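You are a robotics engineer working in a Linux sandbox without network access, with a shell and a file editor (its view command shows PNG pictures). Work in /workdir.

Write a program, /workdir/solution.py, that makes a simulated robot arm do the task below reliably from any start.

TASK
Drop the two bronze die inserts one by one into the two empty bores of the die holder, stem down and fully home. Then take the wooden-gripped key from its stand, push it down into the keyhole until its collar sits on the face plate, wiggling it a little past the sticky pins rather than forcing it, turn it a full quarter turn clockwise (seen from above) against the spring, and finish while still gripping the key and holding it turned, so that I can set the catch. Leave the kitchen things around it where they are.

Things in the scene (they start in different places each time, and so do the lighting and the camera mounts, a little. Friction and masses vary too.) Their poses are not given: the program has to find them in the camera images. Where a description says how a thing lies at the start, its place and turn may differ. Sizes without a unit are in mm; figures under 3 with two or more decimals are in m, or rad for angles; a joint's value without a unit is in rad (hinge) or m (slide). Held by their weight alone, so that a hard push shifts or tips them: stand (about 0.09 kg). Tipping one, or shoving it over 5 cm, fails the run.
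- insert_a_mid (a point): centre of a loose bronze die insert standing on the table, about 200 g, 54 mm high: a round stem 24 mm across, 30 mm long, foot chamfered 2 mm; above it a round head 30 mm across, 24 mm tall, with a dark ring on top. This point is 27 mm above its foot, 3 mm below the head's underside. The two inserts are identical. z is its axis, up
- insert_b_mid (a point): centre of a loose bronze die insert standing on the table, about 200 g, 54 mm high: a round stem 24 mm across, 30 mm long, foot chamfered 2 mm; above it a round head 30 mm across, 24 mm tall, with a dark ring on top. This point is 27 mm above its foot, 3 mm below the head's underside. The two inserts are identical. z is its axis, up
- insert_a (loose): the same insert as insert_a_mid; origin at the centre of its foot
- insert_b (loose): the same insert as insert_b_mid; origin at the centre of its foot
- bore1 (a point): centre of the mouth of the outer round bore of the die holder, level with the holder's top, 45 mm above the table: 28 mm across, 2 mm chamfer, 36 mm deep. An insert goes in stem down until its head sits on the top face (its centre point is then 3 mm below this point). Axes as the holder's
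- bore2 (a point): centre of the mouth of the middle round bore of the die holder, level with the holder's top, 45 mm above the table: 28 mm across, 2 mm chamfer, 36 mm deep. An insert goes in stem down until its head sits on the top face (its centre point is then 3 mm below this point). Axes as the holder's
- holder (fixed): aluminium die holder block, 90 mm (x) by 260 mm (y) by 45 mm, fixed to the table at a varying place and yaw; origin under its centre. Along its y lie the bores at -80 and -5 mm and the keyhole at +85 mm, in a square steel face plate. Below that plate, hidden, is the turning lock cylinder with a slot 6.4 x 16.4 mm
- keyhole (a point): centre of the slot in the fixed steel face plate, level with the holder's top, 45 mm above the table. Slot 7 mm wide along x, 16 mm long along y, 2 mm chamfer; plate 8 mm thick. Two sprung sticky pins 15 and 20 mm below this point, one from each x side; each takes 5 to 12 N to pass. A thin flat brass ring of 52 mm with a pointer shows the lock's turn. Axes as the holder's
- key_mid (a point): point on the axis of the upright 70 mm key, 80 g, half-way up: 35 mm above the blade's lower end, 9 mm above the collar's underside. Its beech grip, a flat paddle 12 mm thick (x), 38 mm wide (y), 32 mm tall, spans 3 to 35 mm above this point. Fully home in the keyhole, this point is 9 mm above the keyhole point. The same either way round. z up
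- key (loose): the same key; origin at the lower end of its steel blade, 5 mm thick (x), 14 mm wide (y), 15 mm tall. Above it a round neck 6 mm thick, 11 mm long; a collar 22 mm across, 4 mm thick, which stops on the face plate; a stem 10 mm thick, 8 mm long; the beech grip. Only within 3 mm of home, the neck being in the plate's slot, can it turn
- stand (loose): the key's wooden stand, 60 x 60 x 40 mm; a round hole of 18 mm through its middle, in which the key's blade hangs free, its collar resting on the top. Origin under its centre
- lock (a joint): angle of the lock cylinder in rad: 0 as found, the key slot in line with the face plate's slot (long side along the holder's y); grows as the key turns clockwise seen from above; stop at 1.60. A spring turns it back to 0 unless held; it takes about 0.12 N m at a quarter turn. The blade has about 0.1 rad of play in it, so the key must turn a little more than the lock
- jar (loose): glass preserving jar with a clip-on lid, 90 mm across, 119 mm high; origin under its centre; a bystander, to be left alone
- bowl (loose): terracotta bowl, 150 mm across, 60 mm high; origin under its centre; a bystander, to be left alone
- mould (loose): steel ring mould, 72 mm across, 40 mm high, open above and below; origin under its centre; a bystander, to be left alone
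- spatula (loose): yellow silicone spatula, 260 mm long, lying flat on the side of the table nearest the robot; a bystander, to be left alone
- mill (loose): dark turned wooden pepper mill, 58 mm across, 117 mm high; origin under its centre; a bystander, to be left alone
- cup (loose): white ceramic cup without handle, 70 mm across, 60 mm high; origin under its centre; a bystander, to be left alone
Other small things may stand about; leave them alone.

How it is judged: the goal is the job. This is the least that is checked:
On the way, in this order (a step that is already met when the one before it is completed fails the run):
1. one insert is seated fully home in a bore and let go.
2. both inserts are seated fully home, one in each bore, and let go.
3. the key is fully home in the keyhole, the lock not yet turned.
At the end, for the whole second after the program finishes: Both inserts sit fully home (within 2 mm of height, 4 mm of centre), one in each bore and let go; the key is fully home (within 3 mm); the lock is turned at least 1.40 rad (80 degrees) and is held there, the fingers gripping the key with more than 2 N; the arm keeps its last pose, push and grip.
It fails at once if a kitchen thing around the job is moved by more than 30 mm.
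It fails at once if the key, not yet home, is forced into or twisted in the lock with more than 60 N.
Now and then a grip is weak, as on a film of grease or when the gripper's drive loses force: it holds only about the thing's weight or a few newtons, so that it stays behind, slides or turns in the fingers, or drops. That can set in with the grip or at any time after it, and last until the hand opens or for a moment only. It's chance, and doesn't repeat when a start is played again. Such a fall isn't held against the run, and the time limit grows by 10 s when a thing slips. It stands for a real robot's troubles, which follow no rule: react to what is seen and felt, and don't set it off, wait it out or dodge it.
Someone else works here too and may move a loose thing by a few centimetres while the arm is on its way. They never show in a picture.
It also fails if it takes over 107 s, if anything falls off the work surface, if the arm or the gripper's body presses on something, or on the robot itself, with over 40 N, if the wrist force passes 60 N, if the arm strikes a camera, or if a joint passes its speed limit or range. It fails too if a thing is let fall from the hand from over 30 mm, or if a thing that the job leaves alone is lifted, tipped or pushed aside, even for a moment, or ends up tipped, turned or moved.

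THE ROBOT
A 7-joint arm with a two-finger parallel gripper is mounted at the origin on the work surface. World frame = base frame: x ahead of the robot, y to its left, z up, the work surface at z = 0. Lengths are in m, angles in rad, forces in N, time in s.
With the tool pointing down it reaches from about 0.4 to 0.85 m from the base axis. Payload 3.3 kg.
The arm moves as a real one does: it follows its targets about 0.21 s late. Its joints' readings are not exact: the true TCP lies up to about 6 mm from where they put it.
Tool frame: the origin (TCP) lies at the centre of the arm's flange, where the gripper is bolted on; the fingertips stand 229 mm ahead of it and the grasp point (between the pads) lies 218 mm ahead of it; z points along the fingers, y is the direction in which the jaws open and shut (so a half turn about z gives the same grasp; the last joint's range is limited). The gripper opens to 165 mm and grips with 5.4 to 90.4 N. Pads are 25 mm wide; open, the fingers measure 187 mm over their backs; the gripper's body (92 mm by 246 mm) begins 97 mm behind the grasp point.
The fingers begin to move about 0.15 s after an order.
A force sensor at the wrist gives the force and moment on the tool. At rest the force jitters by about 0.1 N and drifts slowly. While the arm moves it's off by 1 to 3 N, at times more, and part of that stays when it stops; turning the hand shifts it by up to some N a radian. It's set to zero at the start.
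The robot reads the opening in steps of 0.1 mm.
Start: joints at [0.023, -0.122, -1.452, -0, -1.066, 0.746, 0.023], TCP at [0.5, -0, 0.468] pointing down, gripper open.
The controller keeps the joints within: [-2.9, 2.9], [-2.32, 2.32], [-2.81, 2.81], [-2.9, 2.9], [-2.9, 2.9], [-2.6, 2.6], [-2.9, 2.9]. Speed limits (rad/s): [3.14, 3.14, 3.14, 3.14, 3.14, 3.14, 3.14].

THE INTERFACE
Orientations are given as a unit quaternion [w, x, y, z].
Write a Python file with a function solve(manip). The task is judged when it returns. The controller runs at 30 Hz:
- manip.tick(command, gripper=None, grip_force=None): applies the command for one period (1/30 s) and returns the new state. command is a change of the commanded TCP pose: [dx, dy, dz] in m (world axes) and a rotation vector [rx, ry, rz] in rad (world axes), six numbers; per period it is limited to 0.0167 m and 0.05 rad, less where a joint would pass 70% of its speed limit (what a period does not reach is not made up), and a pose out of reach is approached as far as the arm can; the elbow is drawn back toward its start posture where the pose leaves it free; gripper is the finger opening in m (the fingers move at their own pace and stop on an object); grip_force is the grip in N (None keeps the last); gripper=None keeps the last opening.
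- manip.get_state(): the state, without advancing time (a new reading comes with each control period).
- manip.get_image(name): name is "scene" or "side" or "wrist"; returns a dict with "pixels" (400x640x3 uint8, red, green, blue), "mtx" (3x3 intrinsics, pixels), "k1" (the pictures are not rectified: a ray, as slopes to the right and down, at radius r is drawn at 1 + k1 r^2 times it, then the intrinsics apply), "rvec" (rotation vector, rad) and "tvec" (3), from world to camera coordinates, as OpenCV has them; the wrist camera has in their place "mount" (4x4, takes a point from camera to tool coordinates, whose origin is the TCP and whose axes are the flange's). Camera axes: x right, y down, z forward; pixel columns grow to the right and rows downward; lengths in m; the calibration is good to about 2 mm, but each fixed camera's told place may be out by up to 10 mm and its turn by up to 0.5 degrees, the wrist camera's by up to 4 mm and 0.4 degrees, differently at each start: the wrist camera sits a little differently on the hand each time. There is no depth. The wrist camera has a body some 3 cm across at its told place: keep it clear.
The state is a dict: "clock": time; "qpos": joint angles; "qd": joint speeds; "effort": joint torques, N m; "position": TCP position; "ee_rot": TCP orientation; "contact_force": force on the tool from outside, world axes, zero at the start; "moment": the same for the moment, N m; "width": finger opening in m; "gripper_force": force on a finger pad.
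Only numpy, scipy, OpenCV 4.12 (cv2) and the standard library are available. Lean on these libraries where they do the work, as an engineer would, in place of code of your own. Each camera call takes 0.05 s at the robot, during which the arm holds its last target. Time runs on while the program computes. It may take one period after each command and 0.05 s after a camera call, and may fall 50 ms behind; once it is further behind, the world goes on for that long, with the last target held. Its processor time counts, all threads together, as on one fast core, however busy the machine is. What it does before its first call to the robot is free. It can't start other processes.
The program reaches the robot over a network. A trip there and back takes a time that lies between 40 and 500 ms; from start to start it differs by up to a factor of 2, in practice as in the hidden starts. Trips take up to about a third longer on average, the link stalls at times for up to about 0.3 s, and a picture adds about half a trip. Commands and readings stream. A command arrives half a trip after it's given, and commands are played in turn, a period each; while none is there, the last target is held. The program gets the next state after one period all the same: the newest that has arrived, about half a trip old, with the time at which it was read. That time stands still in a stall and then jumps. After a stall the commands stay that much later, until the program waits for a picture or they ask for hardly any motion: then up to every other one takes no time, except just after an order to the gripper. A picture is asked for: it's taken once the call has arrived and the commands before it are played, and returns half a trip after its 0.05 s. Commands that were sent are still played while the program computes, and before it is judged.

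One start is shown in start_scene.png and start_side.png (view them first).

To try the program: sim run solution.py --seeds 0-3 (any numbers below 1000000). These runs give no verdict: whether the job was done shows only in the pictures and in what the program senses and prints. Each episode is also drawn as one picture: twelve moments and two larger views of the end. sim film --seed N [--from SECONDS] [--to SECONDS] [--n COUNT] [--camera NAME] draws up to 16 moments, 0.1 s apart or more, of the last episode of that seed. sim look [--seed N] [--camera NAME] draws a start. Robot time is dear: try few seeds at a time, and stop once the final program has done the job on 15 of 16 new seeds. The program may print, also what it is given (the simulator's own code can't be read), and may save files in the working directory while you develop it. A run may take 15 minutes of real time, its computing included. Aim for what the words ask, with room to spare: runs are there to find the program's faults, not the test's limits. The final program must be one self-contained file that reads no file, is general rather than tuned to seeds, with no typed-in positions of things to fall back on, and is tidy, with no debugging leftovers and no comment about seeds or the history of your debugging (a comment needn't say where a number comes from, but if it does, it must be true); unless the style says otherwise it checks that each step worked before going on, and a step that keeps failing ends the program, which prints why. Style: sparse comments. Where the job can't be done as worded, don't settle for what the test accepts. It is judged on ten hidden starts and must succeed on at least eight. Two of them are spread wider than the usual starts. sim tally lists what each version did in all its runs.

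View /workdir/start_scene.png

View /workdir/start_side.png

```bash
cd /workdir; ls -la; sim --help; nproc; python3 -V
```

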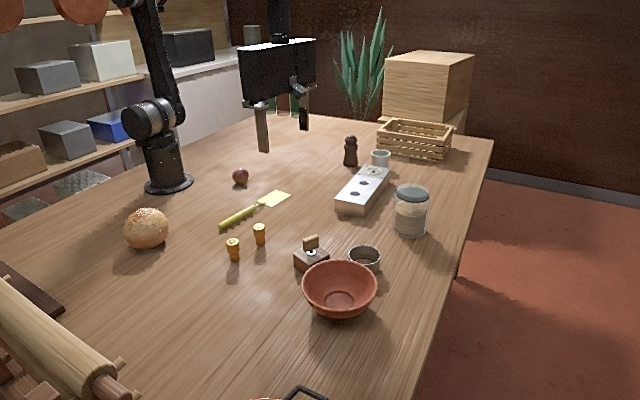

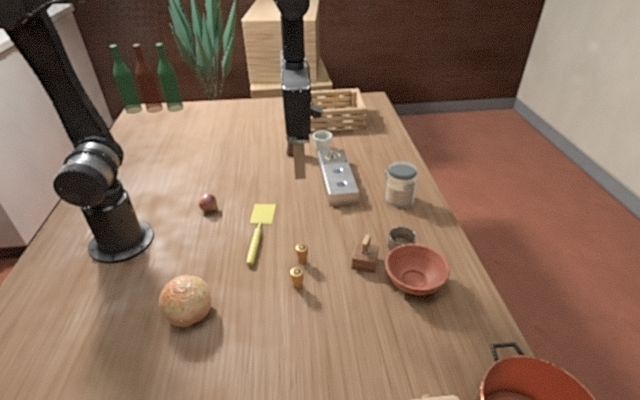

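```text
total 760
drwxr-xr-x  3 agent agent   4096 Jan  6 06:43 .
drwxr-xr-x 23 root  root    4096 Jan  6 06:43 ..
drwxr-xr-x  2 agent agent   4096 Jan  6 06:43 pics
-rw-r--r--  1 agent agent 396675 Jan  1  1970 start_scene.png
-rw-r--r--  1 agent agent 367182 Jan  1  1970 start_side.png
usage: sim [-h] {run,look,film,tally} ...

positional arguments:
  {run,look,film,tally}

options:
  -h, --help            show this help message and exit
4
Python 3.13.15
```

```bash
cd /workdir; for c in run look film tally; do sim $c --help; done; ls pics; sim look --seed 0 --camera wrist; sim look --seed 1; python3 -c "import cv2,scipy,numpy;print(cv2.__version__,scipy.__version__,numpy.__version__)"; pip list 2>/dev/null
```

```text
usage: sim run [-h] [--seeds SEEDS] [--film] program

positional arguments:
  program

options:
  -h, --help     show this help message and exit
  --seeds SEEDS
  --film
usage: sim look [-h] [--seed SEED] [--camera CAMERA]

options:
  -h, --help       show this help message and exit
  --seed SEED
  --camera CAMERA
usage: sim film [-h] [--seed SEED] [--from START] [--to STOP] [--n N]
                [--camera CAMERA]

options:
  -h, --help       show this help message and exit
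  --seed SEED
  --from START
  --to STOP
  --n N
  --camera CAMERA
usage: sim tally [-h] [program]

positional arguments:
  program

options:
  -h, --help  show this help message and exit
picture: /workdir/pics/look_1.png
picture: /workdir/pics/look_2.png
4.12.0 1.16.1 2.3.5
```

View /workdir/pics/look_1.png

View /workdir/pics/look_2.png

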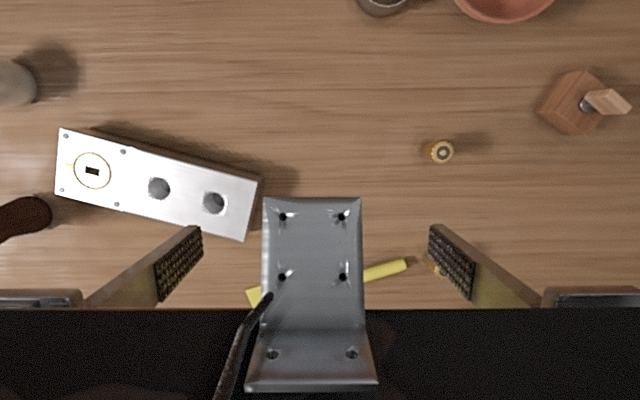

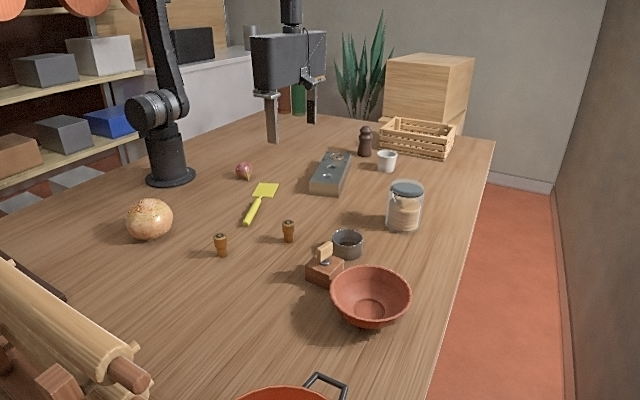

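```bash
cd /workdir; mkdir -p d; for s in 1 2 3 4 5 6 7 8 9; do sim look --seed $s --camera wrist; done; for s in 2 3 4 5 6 7 8 9 10; do sim look --seed $s --camera side; done
cat > mont.py <<'E'
import sys,cv2,numpy as np
out,cols=sys.argv[1],int(sys.argv[2]); ims=[cv2.imread(f) for f in sys.argv[3:]]
while len(ims)%cols: ims.append(ims[0]*0)
cv2.imwrite(out,np.vstack([np.hstack(ims[i:i+cols]) for i in range(0,len(ims),cols)]))
E
python3 mont.py d/m1.png 3 pics/look_{3..11}.png; python3 mont.py d/m2.png 3 pics/look_{12..20}.png
```

View /workdir/d/m1.png

View /workdir/d/m2.png

```text
picture: /workdir/pics/look_3.png
picture: /workdir/pics/look_4.png
picture: /workdir/pics/look_5.png
picture: /workdir/pics/look_6.png
picture: /workdir/pics/look_7.png
picture: /workdir/pics/look_8.png
picture: /workdir/pics/look_9.png
picture: /workdir/pics/look_10.png
picture: /workdir/pics/look_11.png
picture: /workdir/pics/look_12.png
picture: /workdir/pics/look_13.png
picture: /workdir/pics/look_14.png
picture: /workdir/pics/look_15.png
picture: /workdir/pics/look_16.png
picture: /workdir/pics/look_17.png
picture: /workdir/pics/look_18.png
picture: /workdir/pics/look_19.png
picture: /workdir/pics/look_20.png
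```

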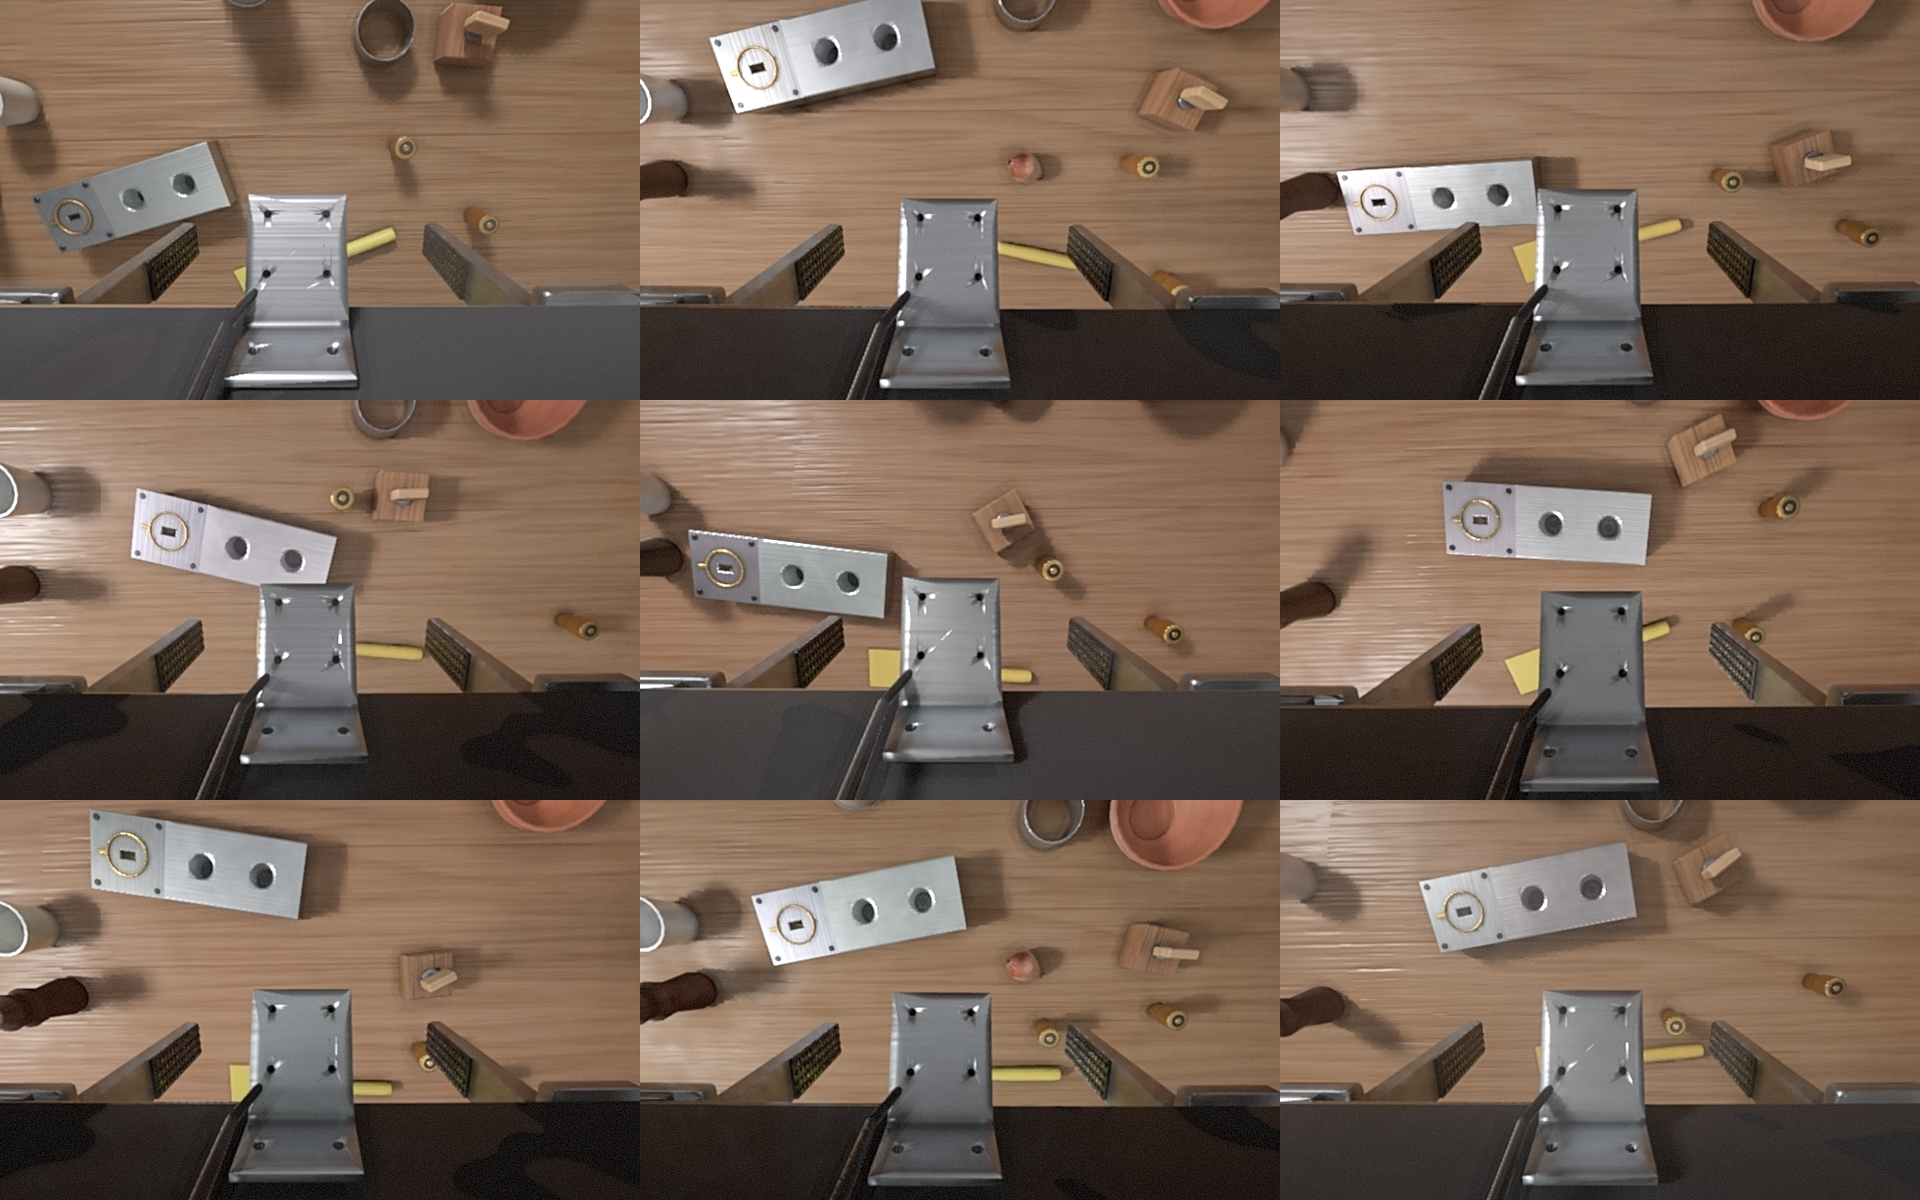

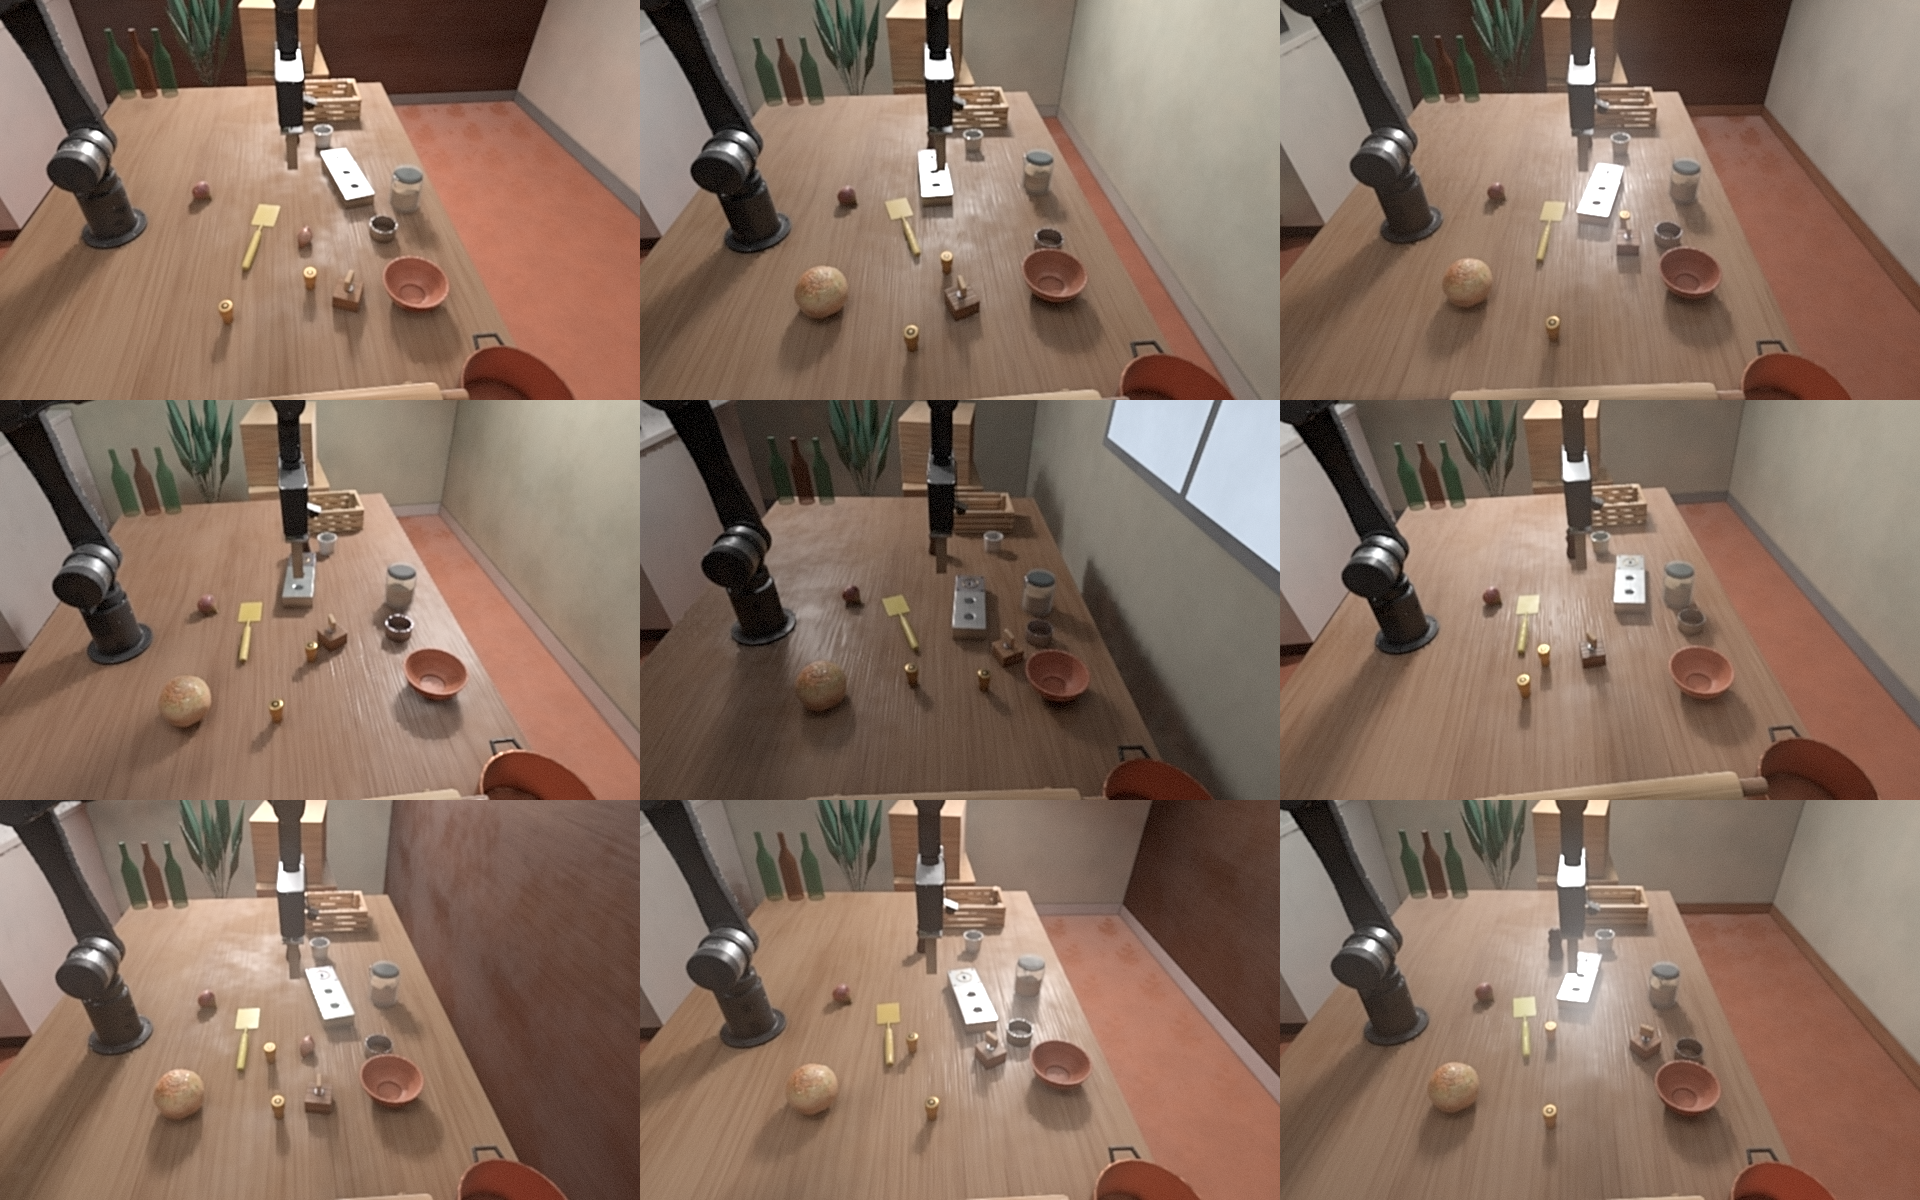

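```bash
cd /workdir; cat > probe.py <<'E'
import numpy as np, pickle, time
from scipy.spatial.transform import Rotation as Ro
np.set_printoptions(precision=4,suppress=True,linewidth=200)
def solve(m):
    rec=[]; log=[]
    s=m.get_state(); print(s)
    p=np.array(s['position'],float); yaw=[0.]
    def snap(n):
        t=m.get_state()['clock']; im=m.get_image(n); s=m.get_state(); rec.append((n,im,s)); print(n,t,s['clock'],np.array(s['position']))
        return im
    for n in ('scene','side','wrist'):
        im=snap(n); print({k:v for k,v in im.items() if k!='pixels'})
    def go(q,y=0,w=None,T=1.0):
        d=np.array(q)-p; dy=y-yaw[0]; N=int(T*30); u=np.linspace(0,1,N+1); u=u*u*(3-2*u)
        for k in np.diff(u):
            s=m.tick([*(d*k),0,0,dy*k],w); p[:]+=d*k; log.append((p.copy(),s))
        yaw[0]=y
        for i in range(30): s=m.tick([0]*6); log.append((p.copy(),s))
    for q,y,w in [((.45,-.18,.468),0,None),((.45,.12,.468),0,None),((.5,.12,.38),0,.06),((.5,-.15,.38),0,.03),((.55,-.15,.38),1.0,.012),((.55,-.15,.38),-.6,.0)]:
        go(q,y,w,1.6); snap('wrist'); snap('scene'); snap('side')
    pickle.dump((rec,log),open('d/probe.pkl','wb'))
E
sim run probe.py --seeds 0
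```

```text
seed 0: ran (23.59 s)
  peaks (forces smoothed over 0.04 s; joint_speed as a share of its limit): {'wrist_N': 1.4, 'joint_speed': 0.46}
  printed:
    {'clock': 0.0, 'qpos': array([ 0.0229, -0.1201, -1.4545,  0.    , -1.0671,  0.7438,  0.0232]), 'qd': array([-0.0008,  0.0004, -0.0012, -0.0004,  0.0005,  0.0008,  0.    ]), 'effort': array([  1.9764, -22.5995,  26.5842,  -1.6437,   2.4864,   0.0975,   0.0098]), 'position': array([ 0.5002, -0.0002,  0.4651]), 'ee_rot': array([-0.0019,  0.0002,  1.    , -0.    ]), 'contact_force': array([0., 0., 0.]), 'moment': array([-0.0015, -0.001 , -0.0023]), 'gripper_force': 0.0, 'width': 0.16524}
    scene 0.0 0.2333 [ 0.5002 -0.      0.4651]
    {'mtx': array([[361.5466,   0.    , 321.3132],
           [  0.    , 361.5466, 195.9243],
           [  0.    ,   0.    ,   1.    ]]), 'k1': -0.08515969499243752, 'rvec': array([ 2.0497,  0.5117, -0.2932]), 'tvec': array([-0.5066, -0.0698,  1.2134])}
    side 0.2333 0.55 [0.5002 0.     0.4651]
    {'mtx': array([[402.3356,   0.    , 321.6141],
           [  0.    , 402.3356, 199.1328],
           [  0.    ,   0.    ,   1.    ]]), 'k1': 0.02733121615460549, 'rvec': array([ 2.2049, -0.0819,  0.0474]), 'tvec': array([-0.5686,  0.0802,  1.1246])}
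    wrist 0.55 0.8583 [0.5002 0.     0.4651]
    {'mtx': array([[299.1526,   0.    , 318.2027],
           [  0.    , 299.1526, 200.4268],
           [  0.    ,   0.    ,   1.    ]]), 'k1': -0.00867659567482608, 'mount': array([[ 0.0004,  0.9703,  0.242 , -0.0791],
           [-1.    ,  0.0003,  0.0007, -0.0032],
           [ 0.0006, -0.242 ,  0.9703,  0.0203],
           [ 0.    ,  0.    ,  0.    ,  1.    ]])}
    wrist 3.4583 3.7917 [ 0.4498 -0.1798  0.4706]
    scene 3.7917 4.125 [ 0.4498 -0.1799  0.4706]
    side 4.125 4.4333 [ 0.4498 -0.1799  0.4706]
    wrist 7.0417 7.3667 [0.4498 0.1201 0.4706]
    scene 7.3667 7.6833 [0.4498 0.1202 0.4706]
    side 7.6833 8.0 [0.4498 0.1202 0.4706]
    wrist 10.6 10.9333 [0.4999 0.1201 0.3826]
    scene 10.9333 11.2333 [0.4999 0.1201 0.3826]
    side 11.2333 11.525 [0.4999 0.1201 0.3826]
    wrist 14.1417 14.4583 [ 0.4998 -0.1498  0.3826]
    scene 14.4583 14.75 [ 0.4998 -0.1499  0.3826]
    side 14.75 15.0917 [ 0.4998 -0.1499  0.3826]
    wrist 17.6917 18.025 [ 0.5499 -0.1498  0.3826]
    scene 18.025 18.3417 [ 0.5499 -0.1498  0.3826]
    side 18.3417 18.6583 [ 0.5499 -0.1498  0.3826]
    wrist 21.2583 21.5833 [ 0.5499 -0.1498  0.3826]
    scene 21.5833 21.9 [ 0.5499 -0.1498  0.3826]
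    side 21.9 22.2083 [ 0.5499 -0.1498  0.3826]
seed 0 drawn, picture: /workdir/pics/film_1_0.png
1 run
```

```bash
cd /workdir; cat > v.py <<'E'
import pickle,cv2,numpy as np
np.set_printoptions(precision=4,suppress=True,linewidth=200)
rec,log=pickle.load(open('d/probe.pkl','rb'))
w=[im['pixels'][:,:,::-1] for n,im,s in rec if n=='wrist'][1:]
cv2.imwrite('d/m1.png',np.vstack([np.hstack(w[:3]),np.hstack(w[3:6])]))
for n,im,s in rec:
    if n=='wrist':print(s['ee_rot'],s['qpos'],s['width'],s['contact_force'],s['moment'])
for p,s in log[:80:2]+log[156:235:3]: print(round(s['clock'],3),p,s['position'],s['contact_force'],s['moment'],s['width'])
E
python3 v.py
```

View /workdir/d/m1.png

```text
[-0.0019 -0.      1.     -0.    ] [ 0.0232 -0.1201 -1.4545  0.     -1.0671  0.7439  0.0232] 0.16524 [-0.09   -0.3711  0.0672] [-0.0042  0.0113 -0.0018]
[-0. -0.  1.  0.] [-0.3564 -0.1598 -1.4778 -0.     -1.0827  0.741  -0.3564] 0.16524 [ 0.0206  0.182  -0.1058] [0.002  0.0099 0.0021]
[-0.  0.  1.  0.] [ 0.2859 -0.2061 -1.515   0.     -1.1023  0.7304  0.2859] 0.16524 [-0.3002  0.3496 -0.2543] [0.0055 0.0108 0.    ]
[0. 0. 1. 0.] [ 0.2585 -0.085  -1.5818  0.     -1.011   0.6337  0.2585] 0.060048 [ 0.0184 -0.0058 -0.0362] [ 0.0047  0.0098 -0.0037]
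[-0. -0.  1. -0.] [-0.269  -0.0657 -1.5646 -0.     -1.0034  0.6394 -0.269 ] 0.030024 [-0.0639  0.0492 -0.0717] [ 0.0053  0.0141 -0.0036]
[ 0.     -0.4795  0.8775 -0.    ] [-0.2456  0.0537 -1.4523 -0.     -0.9593  0.6762 -1.2458] 0.011988 [-2.522  -0.9197 -0.0209] [-0.0454  0.0949 -0.0202]
[ 0.      0.2955  0.9553 -0.    ] [-0.2456  0.0539 -1.4519 -0.     -0.9605  0.6753  0.3544] 0.000432 [ 1.117  -0.5782 -0.1798] [-0.0208 -0.042   0.0069]
0.9 [ 0.5001 -0.0004  0.4651] [0.5002 0.     0.4651] [-0.0803 -0.0847  0.1136] [-0.0045  0.0024 -0.0004] 0.16524
0.958 [ 0.4996 -0.0022  0.4651] [0.5002 0.     0.4651] [-0.2161 -0.0329  0.2764] [-0.0019  0.0036 -0.0008] 0.16524
1.033 [ 0.4986 -0.0056  0.4652] [0.5002 0.     0.4651] [-0.0246 -0.0599  0.0668] [-0.0041  0.0037 -0.0028] 0.16524
1.083 [ 0.4973 -0.0105  0.4653] [0.5002 0.     0.4651] [-0.0563 -0.1934 -0.0755] [-0.003   0.0035  0.0047] 0.16524
1.15 [ 0.4955 -0.0168  0.4654] [0.5002 0.     0.4651] [-0.0378 -0.1084 -0.0963] [-0.007   0.0048  0.0008] 0.16524
1.217 [ 0.4935 -0.0242  0.4655] [0.5002 0.     0.4651] [ 0.011   0.0026 -0.1134] [ 0.0031  0.0056 -0.0071] 0.16524
1.283 [ 0.4911 -0.0326  0.4656] [ 0.5001 -0.0001  0.4653] [-0.061  -0.0971 -0.1737] [ 0.004   0.0005 -0.0019] 0.16524
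1.367 [ 0.4885 -0.0419  0.4658] [ 0.4995 -0.003   0.4665] [ 0.036   1.7142 -0.2409] [ 0.0692 -0.0274 -0.0048] 0.16524
1.425 [ 0.4857 -0.0519  0.4659] [ 0.4986 -0.0066  0.4672] [ 0.2878  0.6904 -0.5842] [ 0.0531 -0.02   -0.0014] 0.16524
1.492 [ 0.4828 -0.0624  0.4661] [ 0.4971 -0.0119  0.4677] [ 0.2453  0.7279 -0.0319] [ 0.038  -0.0063  0.0074] 0.16524
1.558 [ 0.4798 -0.0733  0.4663] [ 0.4952 -0.0182  0.4679] [-0.5532  0.8155 -0.053 ] [ 0.0405  0.0012 -0.0072] 0.16524
1.617 [ 0.4766 -0.0845  0.4665] [ 0.4933 -0.0245  0.4681] [-0.2253  0.8465  0.3519] [ 0.0342  0.0013 -0.004 ] 0.16524
1.692 [ 0.4735 -0.0957  0.4666] [ 0.4908 -0.0336  0.4683] [-0.0663  0.1739 -0.5491] [ 0.0306  0.0125 -0.0028] 0.16524
1.767 [ 0.4704 -0.1069  0.4668] [ 0.488  -0.0439  0.4685] [-0.1918  1.3097 -0.6698] [ 0.0301  0.0075 -0.001 ] 0.16524
1.833 [ 0.4674 -0.1178  0.467 ] [ 0.4854 -0.0537  0.4687] [-0.0645  0.4679 -0.198 ] [ 0.0275  0.0055 -0.001 ] 0.16524
1.892 [ 0.4644 -0.1283  0.4672] [ 0.4829 -0.0627  0.4688] [0.8339 0.4119 0.1544] [0.018  0.0083 0.0032] 0.16524
1.967 [ 0.4616 -0.1383  0.4673] [ 0.4796 -0.0747  0.469 ] [ 0.6487 -0.3481 -0.2361] [ 0.0164  0.0099 -0.0012] 0.16524
2.033 [ 0.459  -0.1476  0.4675] [ 0.4766 -0.0856  0.4692] [0.7363 0.5565 0.096 ] [ 0.006   0.0092 -0.0014] 0.16524
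2.083 [ 0.4567 -0.156   0.4676] [ 0.4743 -0.0938  0.4694] [-0.2903 -0.0711 -0.0198] [ 0.0076  0.015  -0.0058] 0.16524
2.167 [ 0.4546 -0.1634  0.4677] [ 0.4705 -0.1074  0.4696] [-0.5592  0.107  -0.4288] [ 0.004   0.0118 -0.0073] 0.16524
2.225 [ 0.4529 -0.1696  0.4678] [ 0.4678 -0.1168  0.4697] [-0.6874 -0.0849  0.2639] [-0.0012  0.0073  0.0036] 0.16524
2.283 [ 0.4515 -0.1746  0.4679] [ 0.4652 -0.1261  0.4699] [0.4308 0.7886 0.2909] [0.0134 0.0096 0.0015] 0.16524
2.367 [ 0.4506 -0.178   0.468 ] [ 0.4614 -0.1392  0.4699] [-0.5646  0.1929 -0.5876] [-0.0069  0.0052  0.0047] 0.16524
2.433 [ 0.4501 -0.1798  0.468 ] [ 0.4585 -0.1484  0.4699] [ 0.1474  0.1201 -0.5294] [-0.0052  0.0009 -0.0054] 0.16524
2.5 [ 0.45  -0.18   0.468] [ 0.456  -0.1561  0.4699] [-0.478  -0.405  -0.1652] [-0.0374  0.0133  0.0023] 0.16524
2.567 [ 0.45  -0.18   0.468] [ 0.4538 -0.1627  0.4698] [-0.153  -0.5192  0.1627] [-0.0336  0.0243  0.002 ] 0.16524
2.625 [ 0.45  -0.18   0.468] [ 0.4523 -0.1676  0.4697] [-0.1153 -0.71   -0.2695] [-0.0381  0.0304  0.002 ] 0.16524
2.7 [ 0.45  -0.18   0.468] [ 0.4509 -0.1724  0.4699] [-0.3307 -0.     -0.5849] [-0.0435  0.0251 -0.0054] 0.16524
2.767 [ 0.45  -0.18   0.468] [ 0.4502 -0.1754  0.4701] [ 0.1359  0.3953 -0.5366] [-0.0342  0.032  -0.0067] 0.16524
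2.825 [ 0.45  -0.18   0.468] [ 0.4499 -0.177   0.4702] [-0.2793 -0.0892 -0.0145] [-0.0334  0.0186 -0.0032] 0.16524
2.9 [ 0.45  -0.18   0.468] [ 0.4498 -0.1783  0.4703] [ 0.2069 -0.278  -0.0182] [-0.0246  0.0071 -0.0011] 0.16524
2.958 [ 0.45  -0.18   0.468] [ 0.4498 -0.1788  0.4704] [0.04   0.2264 0.001 ] [-0.0017  0.0034 -0.0003] 0.16524
3.033 [ 0.45  -0.18   0.468] [ 0.4498 -0.1791  0.4705] [ 0.1115 -0.0762 -0.2472] [ 0.0096  0.0108 -0.0005] 0.16524
3.1 [ 0.45  -0.18   0.468] [ 0.4499 -0.1793  0.4705] [ 0.222   0.4123 -0.127 ] [0.0037 0.0023 0.0074] 0.16524
3.167 [ 0.45  -0.18   0.468] [ 0.4499 -0.1795  0.4705] [-0.1423  0.2169 -0.4731] [0.007  0.003  0.0009] 0.16524
3.233 [ 0.45  -0.18   0.468] [ 0.4499 -0.1796  0.4705] [ 0.0516 -0.0204 -0.5393] [ 0.0041 -0.0013 -0.0011] 0.16524
3.275 [ 0.45  -0.18   0.468] [ 0.4499 -0.1796  0.4705] [ 0.0768  0.2708 -0.2956] [-0.0023  0.0031  0.0039] 0.16524
3.358 [ 0.45  -0.18   0.468] [ 0.4499 -0.1797  0.4705] [-0.042   0.0621 -0.2262] [0.0067 0.0038 0.0073] 0.16524
3.433 [ 0.45  -0.18   0.468] [ 0.4499 -0.1797  0.4706] [ 0.0227  0.1214 -0.1543] [-0.0017  0.0079 -0.0052] 0.16524
4.475 [ 0.45   -0.1796  0.468 ] [ 0.4498 -0.1799  0.4706] [-0.0231  0.435  -0.2536] [ 0.0048  0.0082 -0.0056] 0.16524
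8.025 [0.4501 0.12   0.4679] [0.4498 0.1202 0.4706] [-0.1138 -0.0044 -0.108 ] [ 0.0043  0.008  -0.0044] 0.16524
8.125 [0.451  0.12   0.4663] [0.4498 0.1202 0.4706] [-0.2064  0.2291 -0.1916] [ 0.0141  0.014  -0.0035] 0.16524
8.233 [0.4529 0.12   0.4629] [0.4498 0.1202 0.4706] [ 0.0122  0.2398 -0.0413] [ 0.0099  0.0143 -0.0026] 0.16524
8.333 [0.4556 0.12   0.4581] [0.4499 0.1202 0.4705] [-0.0916 -0.2569 -0.0952] [ 0.      0.0178 -0.0007] 0.164916
8.417 [0.459  0.12   0.4521] [0.4502 0.1203 0.4702] [-0.2685  0.1519  0.0782] [-0.0013  0.0296 -0.0007] 0.15076799999999999
8.533 [0.463  0.12   0.4452] [0.4512 0.1206 0.4691] [-0.185   0.4272  0.3709] [-0.0051  0.0124  0.0014] 0.121392
8.625 [0.4673 0.12   0.4376] [0.4532 0.1208 0.466 ] [-0.1236 -0.6329 -0.0933] [0.0034 0.0179 0.0021] 0.0972
8.733 [0.4719 0.12   0.4295] [0.4563 0.1208 0.4602] [0.4454 0.2303 0.5085] [0.0082 0.0241 0.0003] 0.06912
8.833 [0.4766 0.12   0.4213] [0.4597 0.1206 0.4537] [-0.4179  0.1536 -0.3295] [ 0.0041  0.0323 -0.0038] 0.061127999999999995
8.925 [0.4812 0.12   0.4131] [0.4633 0.1204 0.4472] [-0.6489 -0.1308  0.58  ] [ 0.0035  0.0191 -0.0054] 0.060156
9.033 [0.4856 0.12   0.4053] [0.468  0.1203 0.4389] [-0.1613 -0.5334  1.1161] [-0.0017  0.0183  0.0004] 0.060048
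9.125 [0.4897 0.12   0.3981] [0.4721 0.1202 0.4316] [0.0051 0.072  0.6095] [0.0034 0.0181 0.0064] 0.060048
9.233 [0.4933 0.12   0.3917] [0.4771 0.1202 0.4229] [-0.3283  0.2051 -0.3713] [0.0058 0.0131 0.0008] 0.060048
9.325 [0.4963 0.12   0.3865] [0.4812 0.1202 0.4156] [ 0.2251  0.2491 -0.1404] [0.0111 0.011  0.0032] 0.060048
9.433 [0.4985 0.12   0.3827] [0.4859 0.1202 0.4074] [-0.0876  0.3168  0.3719] [-0.002   0.0166 -0.0041] 0.060048
9.525 [0.4997 0.12   0.3804] [0.4896 0.1202 0.4011] [-0.0223  0.2059 -0.4064] [ 0.005   0.0092 -0.0035] 0.060048
9.633 [0.5  0.12 0.38] [0.4935 0.1203 0.3945] [ 0.5919 -0.1659 -0.1393] [ 0.0027  0.0103 -0.0021] 0.060048
9.733 [0.5  0.12 0.38] [0.496  0.1202 0.39  ] [-0.0489  0.0388 -0.3819] [-0.0018  0.0121  0.0021] 0.060048
9.833 [0.5  0.12 0.38] [0.4978 0.1201 0.3866] [0.0348 0.1106 0.0364] [0.007  0.0047 0.0011] 0.060048
9.933 [0.5  0.12 0.38] [0.4989 0.1201 0.3845] [-0.4285  0.2007 -0.2745] [0.0019 0.0105 0.0016] 0.060048
10.033 [0.5  0.12 0.38] [0.4995 0.1201 0.3835] [-0.1036  0.2649 -0.4455] [ 0.0005  0.0163 -0.0042] 0.060048
10.133 [0.5  0.12 0.38] [0.4997 0.1201 0.3831] [ 0.0975  0.058  -0.1966] [0.0065 0.0132 0.0064] 0.060048
10.233 [0.5  0.12 0.38] [0.4998 0.1201 0.3829] [-0.1846  0.1208  0.0081] [ 0.0027  0.0148 -0.0031] 0.060048
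10.325 [0.5  0.12 0.38] [0.4998 0.1201 0.3828] [-0.184   0.1901  0.2   ] [-0.0031  0.0154  0.0035] 0.060048
10.433 [0.5  0.12 0.38] [0.4998 0.1201 0.3827] [-0.0194 -0.0943 -0.0675] [0.0072 0.0178 0.0042] 0.060048
10.525 [0.5  0.12 0.38] [0.4998 0.1201 0.3826] [-0.1125  0.0718 -0.0291] [ 0.0059  0.0138 -0.0033] 0.060048
11.55 [0.5    0.1197 0.38  ] [0.4999 0.1201 0.3826] [0.1207 0.3444 0.1501] [ 0.0063  0.0145 -0.0055] 0.060048
```

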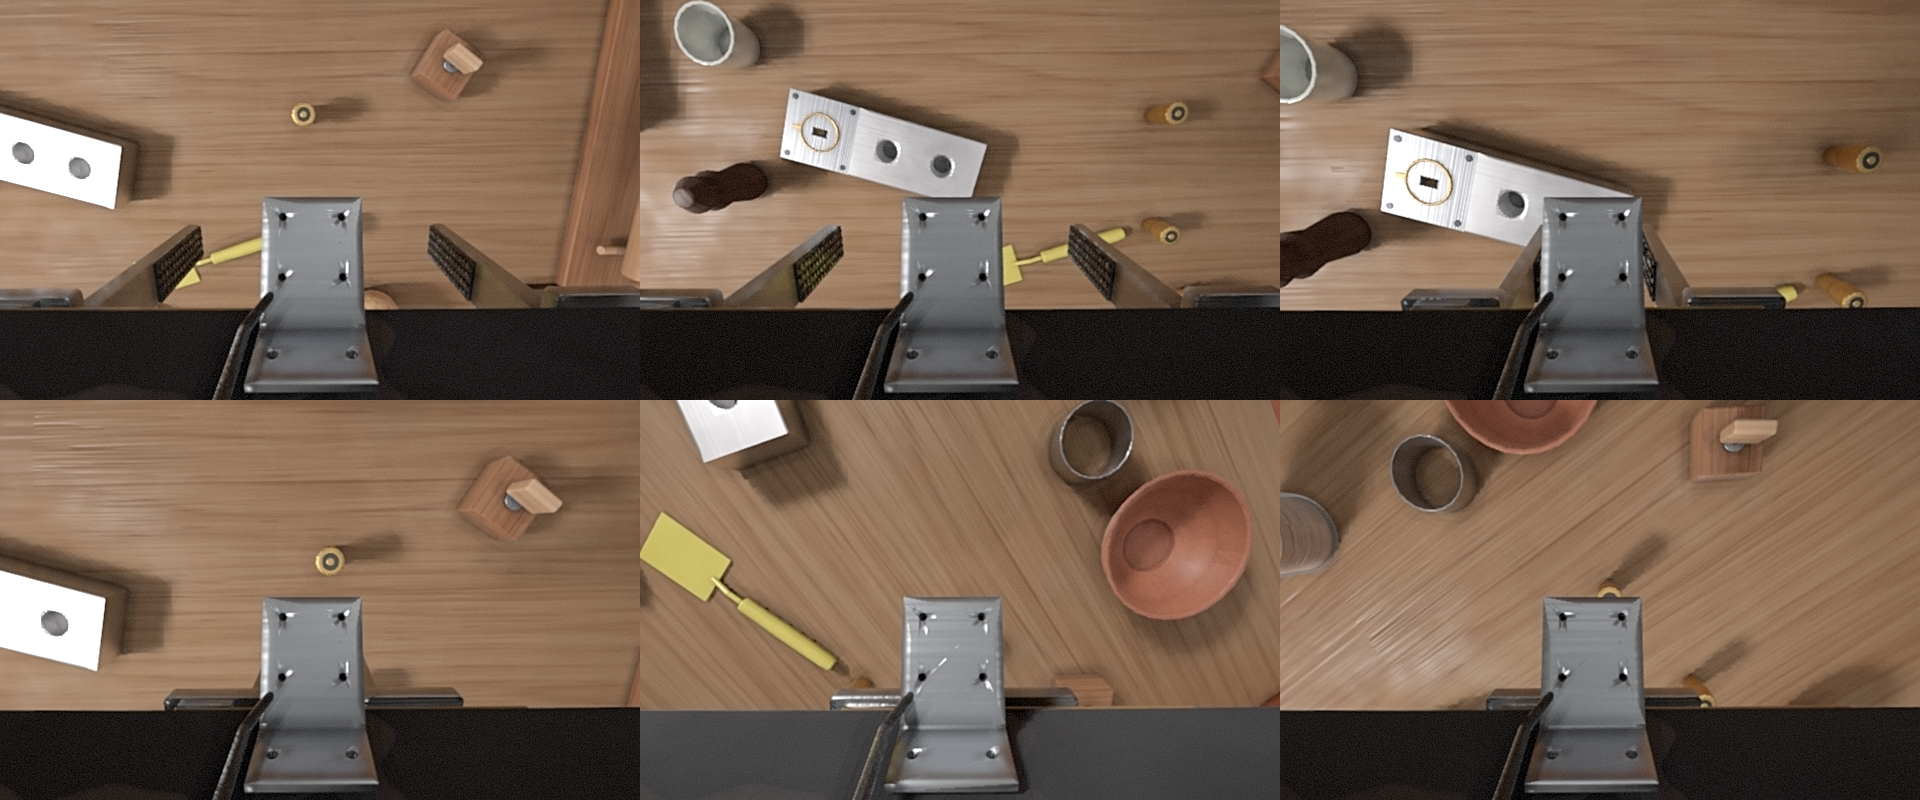

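```bash
cd /workdir; cat > v.py <<'E'
import pickle,cv2,numpy as np
rec,log=pickle.load(open('d/probe.pkl','rb'))
w=[im['pixels'][:,:,::-1] for n,im,s in rec if n=='wrist'][1:]
sc=[im['pixels'][:,:,::-1] for n,im,s in rec if n=='scene'][1:]
sd=[im['pixels'][:,:,::-1] for n,im,s in rec if n=='side'][1:]
def z(im,x,y,r=60): return cv2.resize(im[max(y-r,0):max(y-r,0)+2*r,x-r:x+r],(480,480),interpolation=cv2.INTER_CUBIC)
t=[z(w[2],150,180),z(w[2],230,190),z(w[3],330,160,30),z(w[3],510,100),z(w[5],450,50),z(w[0],190,260),z(sc[5],310,190,90),z(sd[4],340,230,90)]
cv2.imwrite('d/m1.png',np.vstack([np.hstack(t[:4]),np.hstack(t[4:])]))
E
python3 v.py
```

View /workdir/d/m1.png

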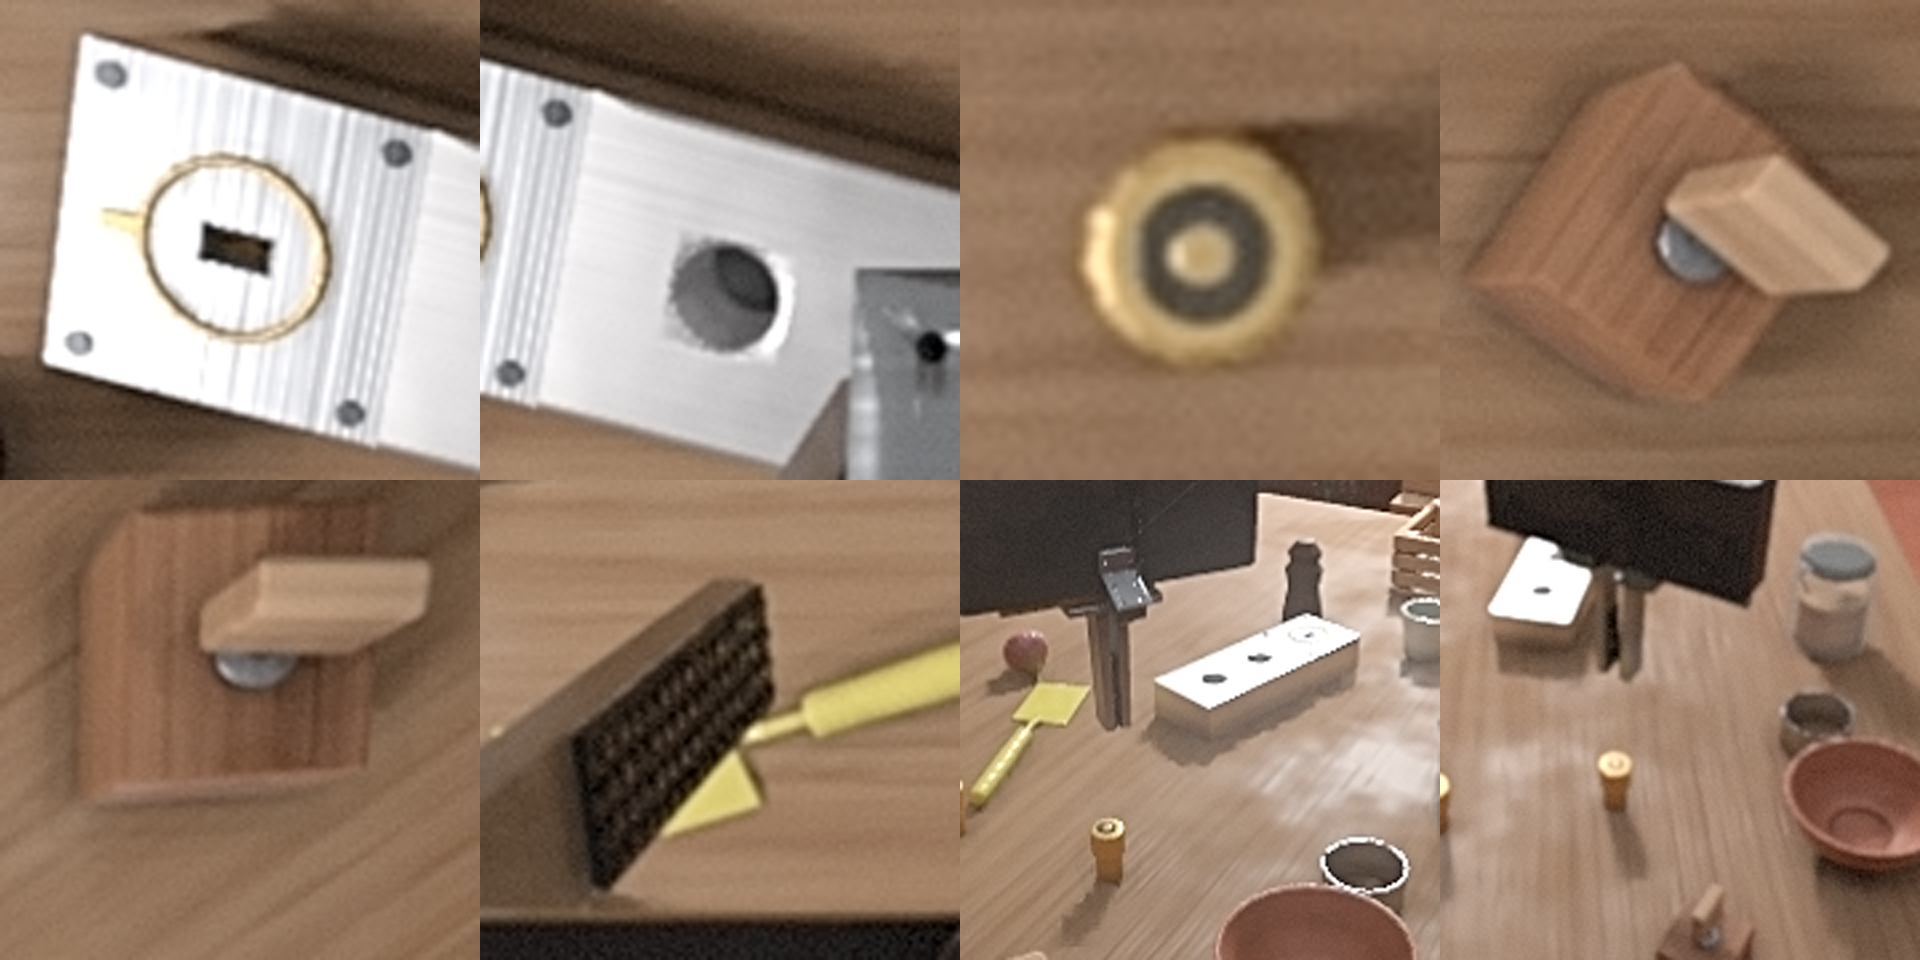

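```bash
cd /workdir; cat > probe2.py <<'E'
import numpy as np, pickle
np.set_printoptions(precision=4,suppress=True,linewidth=200)
def solve(m):
    s=m.get_state(); p=np.array(s['position'],float); p[2]+=.0026
    def go(q,T,w=None,idle=20):
        d=np.array(q)-p; u=np.linspace(0,1,int(T*30)+1); u=u*u*(3-2*u)
        for k in np.diff(u): m.tick([*(d*k),0,0,0],w); p[:]+=d*k
        for i in range(idle): s=m.tick([0]*6)
        return s
    go((.55,-.07,.35),1,0.0,1); s=go((.55,-.07,.241),1.2)
    def pr(s): print(round(s['clock'],3),p*1000,s['position']*1000,s['contact_force'],s['moment'])
    pr(s)
    while s['contact_force'][2]<4 and p[2]>.21:
        s=m.tick([0,0,-.00015,0,0,0]); p[2]-=.00015
        if s['contact_force'][2]>1: pr(s)
    for i in range(45):
        s=m.tick([0]*6)
        if i%3==0: pr(s)
    if s['contact_force'][2]<25:
        for j in range(2):
            m.tick([0,0,-.0004,0,0,0]); p[2]-=.0004
            for i in range(24):
                s=m.tick([0]*6)
                if i%4==3: pr(s)
    for d in ([.0005,0,0],[-.0005,.0005,0]):
        m.tick([*d,0,0,0]); p+=d
        for i in range(24):
            s=m.tick([0]*6)
            if i%4==3: pr(s)
    pr(go(p+[0,0,.01],.4))
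E
sim run probe2.py --seeds 0; for s in $(seq 10 33); do sim look --seed $s --camera wrist; done | tail -1
```

```text
seed 0: ran (12.94 s)
  peaks (forces smoothed over 0.04 s; joint_speed as a share of its limit): {'wrist_N': 19.92, 'joint_speed': 0.07}
  printed:
    2.808 [550. -70. 241.] [549.9378 -69.8638 241.4894] [-0.0328  0.132  -0.0609] [-0.0015  0.0117  0.0069]
    5.442 [550.   -70.   229.15] [549.8684 -69.8557 231.1932] [-0.4688  0.2021  2.2293] [0.014  0.0276 0.0008]
    5.475 [550. -70. 229.] [549.8847 -69.8555 231.1851] [-0.2866  0.0599  2.3877] [0.0128 0.023  0.0051]
    5.517 [550.   -70.   228.85] [549.9032 -69.8615 231.1729] [-0.4133 -0.0404  3.4805] [0.0209 0.0121 0.0023]
    5.55 [550.  -70.  228.7] [549.9175 -69.861  231.1676] [-0.1667  0.0029  4.4218] [0.0217 0.0139 0.0036]
    5.583 [550.  -70.  228.7] [549.9278 -69.865  231.1573] [-0.2122  0.1071  4.884 ] [0.0391 0.0071 0.0046]
    5.683 [550.  -70.  228.7] [549.9566 -69.8618 231.1326] [-0.4825  0.1937  7.4767] [0.0465 0.1116 0.0017]
    5.783 [550.  -70.  228.7] [549.9621 -69.8642 231.1185] [-1.144   0.1733  9.3063] [ 0.07    0.2314 -0.0014]
    5.883 [550.  -70.  228.7] [549.964  -69.8624 231.1084] [-1.4805  0.2727 10.5431] [0.0829 0.3104 0.0013]
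    5.967 [550.  -70.  228.7] [549.9621 -69.8635 231.1062] [-1.6942  0.1758 11.1154] [ 0.0859  0.3474 -0.004 ]
    6.083 [550.  -70.  228.7] [549.9628 -69.8614 231.102 ] [-1.6856  0.4361 11.1834] [ 0.0846  0.3758 -0.0016]
    6.183 [550.  -70.  228.7] [549.9632 -69.8608 231.1025] [-1.8573  0.3428 11.4356] [ 0.0933  0.3879 -0.0017]
    6.283 [550.  -70.  228.7] [549.9638 -69.8618 231.1028] [-2.1079  0.4212 11.2806] [ 0.0938  0.3937 -0.0038]
    6.375 [550.  -70.  228.7] [549.9631 -69.8626 231.1008] [-1.6702  0.5    11.2518] [ 0.0866  0.3972 -0.0042]
    6.483 [550.  -70.  228.7] [549.9615 -69.8613 231.1012] [-1.8861  0.4584 11.5204] [0.0898 0.3972 0.0016]
    6.583 [550.  -70.  228.7] [549.9627 -69.8624 231.1   ] [-1.6805  0.4342 11.68  ] [ 0.0958  0.4023 -0.0016]
    6.675 [550.  -70.  228.7] [549.9629 -69.8598 231.1012] [-1.8902  0.4121 11.6699] [0.0837 0.4002 0.0003]
    6.783 [550.  -70.  228.7] [549.9632 -69.8588 231.1017] [-1.9285  0.5489 11.638 ] [ 0.0934  0.4016 -0.0026]
    6.883 [550.  -70.  228.7] [549.963  -69.8615 231.1014] [-1.9663  0.4029 11.4549] [ 0.0909  0.4049 -0.    ]
    6.983 [550.  -70.  228.7] [549.9636 -69.8617 231.0994] [-1.9035  0.4349 11.6053] [0.0931 0.4065 0.002 ]
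    7.2 [550.  -70.  228.3] [549.9636 -69.8617 231.1019] [-1.8136  0.537  11.3979] [ 0.0987  0.3946 -0.0077]
    7.35 [550.  -70.  228.3] [549.9627 -69.8601 231.0984] [-1.8551  0.7321 12.2751] [ 0.1025  0.4364 -0.0027]
    7.483 [550.  -70.  228.3] [549.959  -69.8597 231.0886] [-2.1039  0.5718 12.881 ] [ 0.1091  0.4973 -0.0004]
    7.617 [550.  -70.  228.3] [549.9594 -69.8569 231.0861] [-2.3462  0.5405 13.3335] [ 0.1159  0.5177 -0.0008]
    7.725 [550.  -70.  228.3] [549.9601 -69.8615 231.0888] [-2.4922  0.3458 13.3178] [ 0.1159  0.5242 -0.0026]
    7.883 [550.  -70.  228.3] [549.9591 -69.8598 231.0852] [-2.3794  0.1382 13.3487] [ 0.1197  0.5209 -0.007 ]
    8.042 [550.  -70.  227.9] [549.9604 -69.8588 231.0877] [-2.4793  0.6308 13.264 ] [0.1159 0.5229 0.001 ]
    8.183 [550.  -70.  227.9] [549.9592 -69.8601 231.086 ] [-2.311   0.376  13.3622] [0.1168 0.542  0.0013]
    8.317 [550.  -70.  227.9] [549.9554 -69.861  231.0781] [-2.5747  0.7369 14.6011] [ 0.1253  0.6121 -0.0025]
    8.45 [550.  -70.  227.9] [549.9551 -69.8598 231.0766] [-2.6244  0.7167 15.0583] [0.1266 0.626  0.0009]
    8.575 [550.  -70.  227.9] [549.9561 -69.8582 231.0771] [-2.7881  0.4228 14.8919] [0.1271 0.6275 0.0023]
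    8.717 [550.  -70.  227.9] [549.9549 -69.8576 231.0754] [-2.7281  0.4889 15.0082] [ 0.1266  0.6359 -0.004 ]
    8.883 [550.5 -70.  227.9] [549.9569 -69.8586 231.0772] [-2.8207  0.4922 14.815 ] [ 0.1308  0.6366 -0.0017]
    9.017 [550.5 -70.  227.9] [549.9676 -69.8594 231.0626] [-3.0273  0.6446 16.9064] [ 0.1408  0.7162 -0.0007]
    9.15 [550.5 -70.  227.9] [549.9805 -69.859  231.0453] [-3.5471  0.5368 18.934 ] [0.1593 0.8211 0.0008]
    9.283 [550.5 -70.  227.9] [549.9838 -69.8589 231.0397] [-3.6364  0.6543 19.466 ] [ 0.1591  0.8535 -0.0021]
    9.417 [550.5 -70.  227.9] [549.9836 -69.8573 231.0424] [-3.6714  0.6451 19.4289] [ 0.1672  0.864  -0.0009]
    9.542 [550.5 -70.  227.9] [549.9843 -69.8562 231.0405] [-3.7043  0.6701 19.4793] [ 0.1588  0.8622 -0.005 ]
    9.717 [550.  -69.5 227.9] [549.9847 -69.8586 231.0416] [-3.7902  0.599  19.5883] [ 0.1621  0.8621 -0.0063]
    9.85 [550.  -69.5 227.9] [549.9848 -69.857  231.039 ] [-3.5499  0.6741 19.7618] [ 0.1592  0.8675 -0.0033]
    9.983 [550.  -69.5 227.9] [549.9856 -69.8551 231.0426] [-3.6822  0.6884 19.5339] [ 0.1624  0.8656 -0.0009]
    10.117 [550.  -69.5 227.9] [549.9861 -69.8576 231.0412] [-3.4905  0.4651 19.6969] [ 0.1647  0.8612 -0.0031]
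    10.25 [550.  -69.5 227.9] [549.9871 -69.8583 231.0453] [-3.9145  0.5634 19.8636] [ 0.1552  0.8688 -0.0043]
    10.383 [550.  -69.5 227.9] [549.985  -69.8561 231.0393] [-3.8842  0.5757 19.6593] [ 0.1536  0.8645 -0.0035]
    11.442 [550.  -69.5 237.9] [550.0128 -69.7544 237.0931] [-0.1137 -0.1015 -0.3467] [ 0.0032  0.0169 -0.0066]
seed 0 drawn, picture: /workdir/pics/film_2_0.png
1 run
picture: /workdir/pics/look_44.png
```

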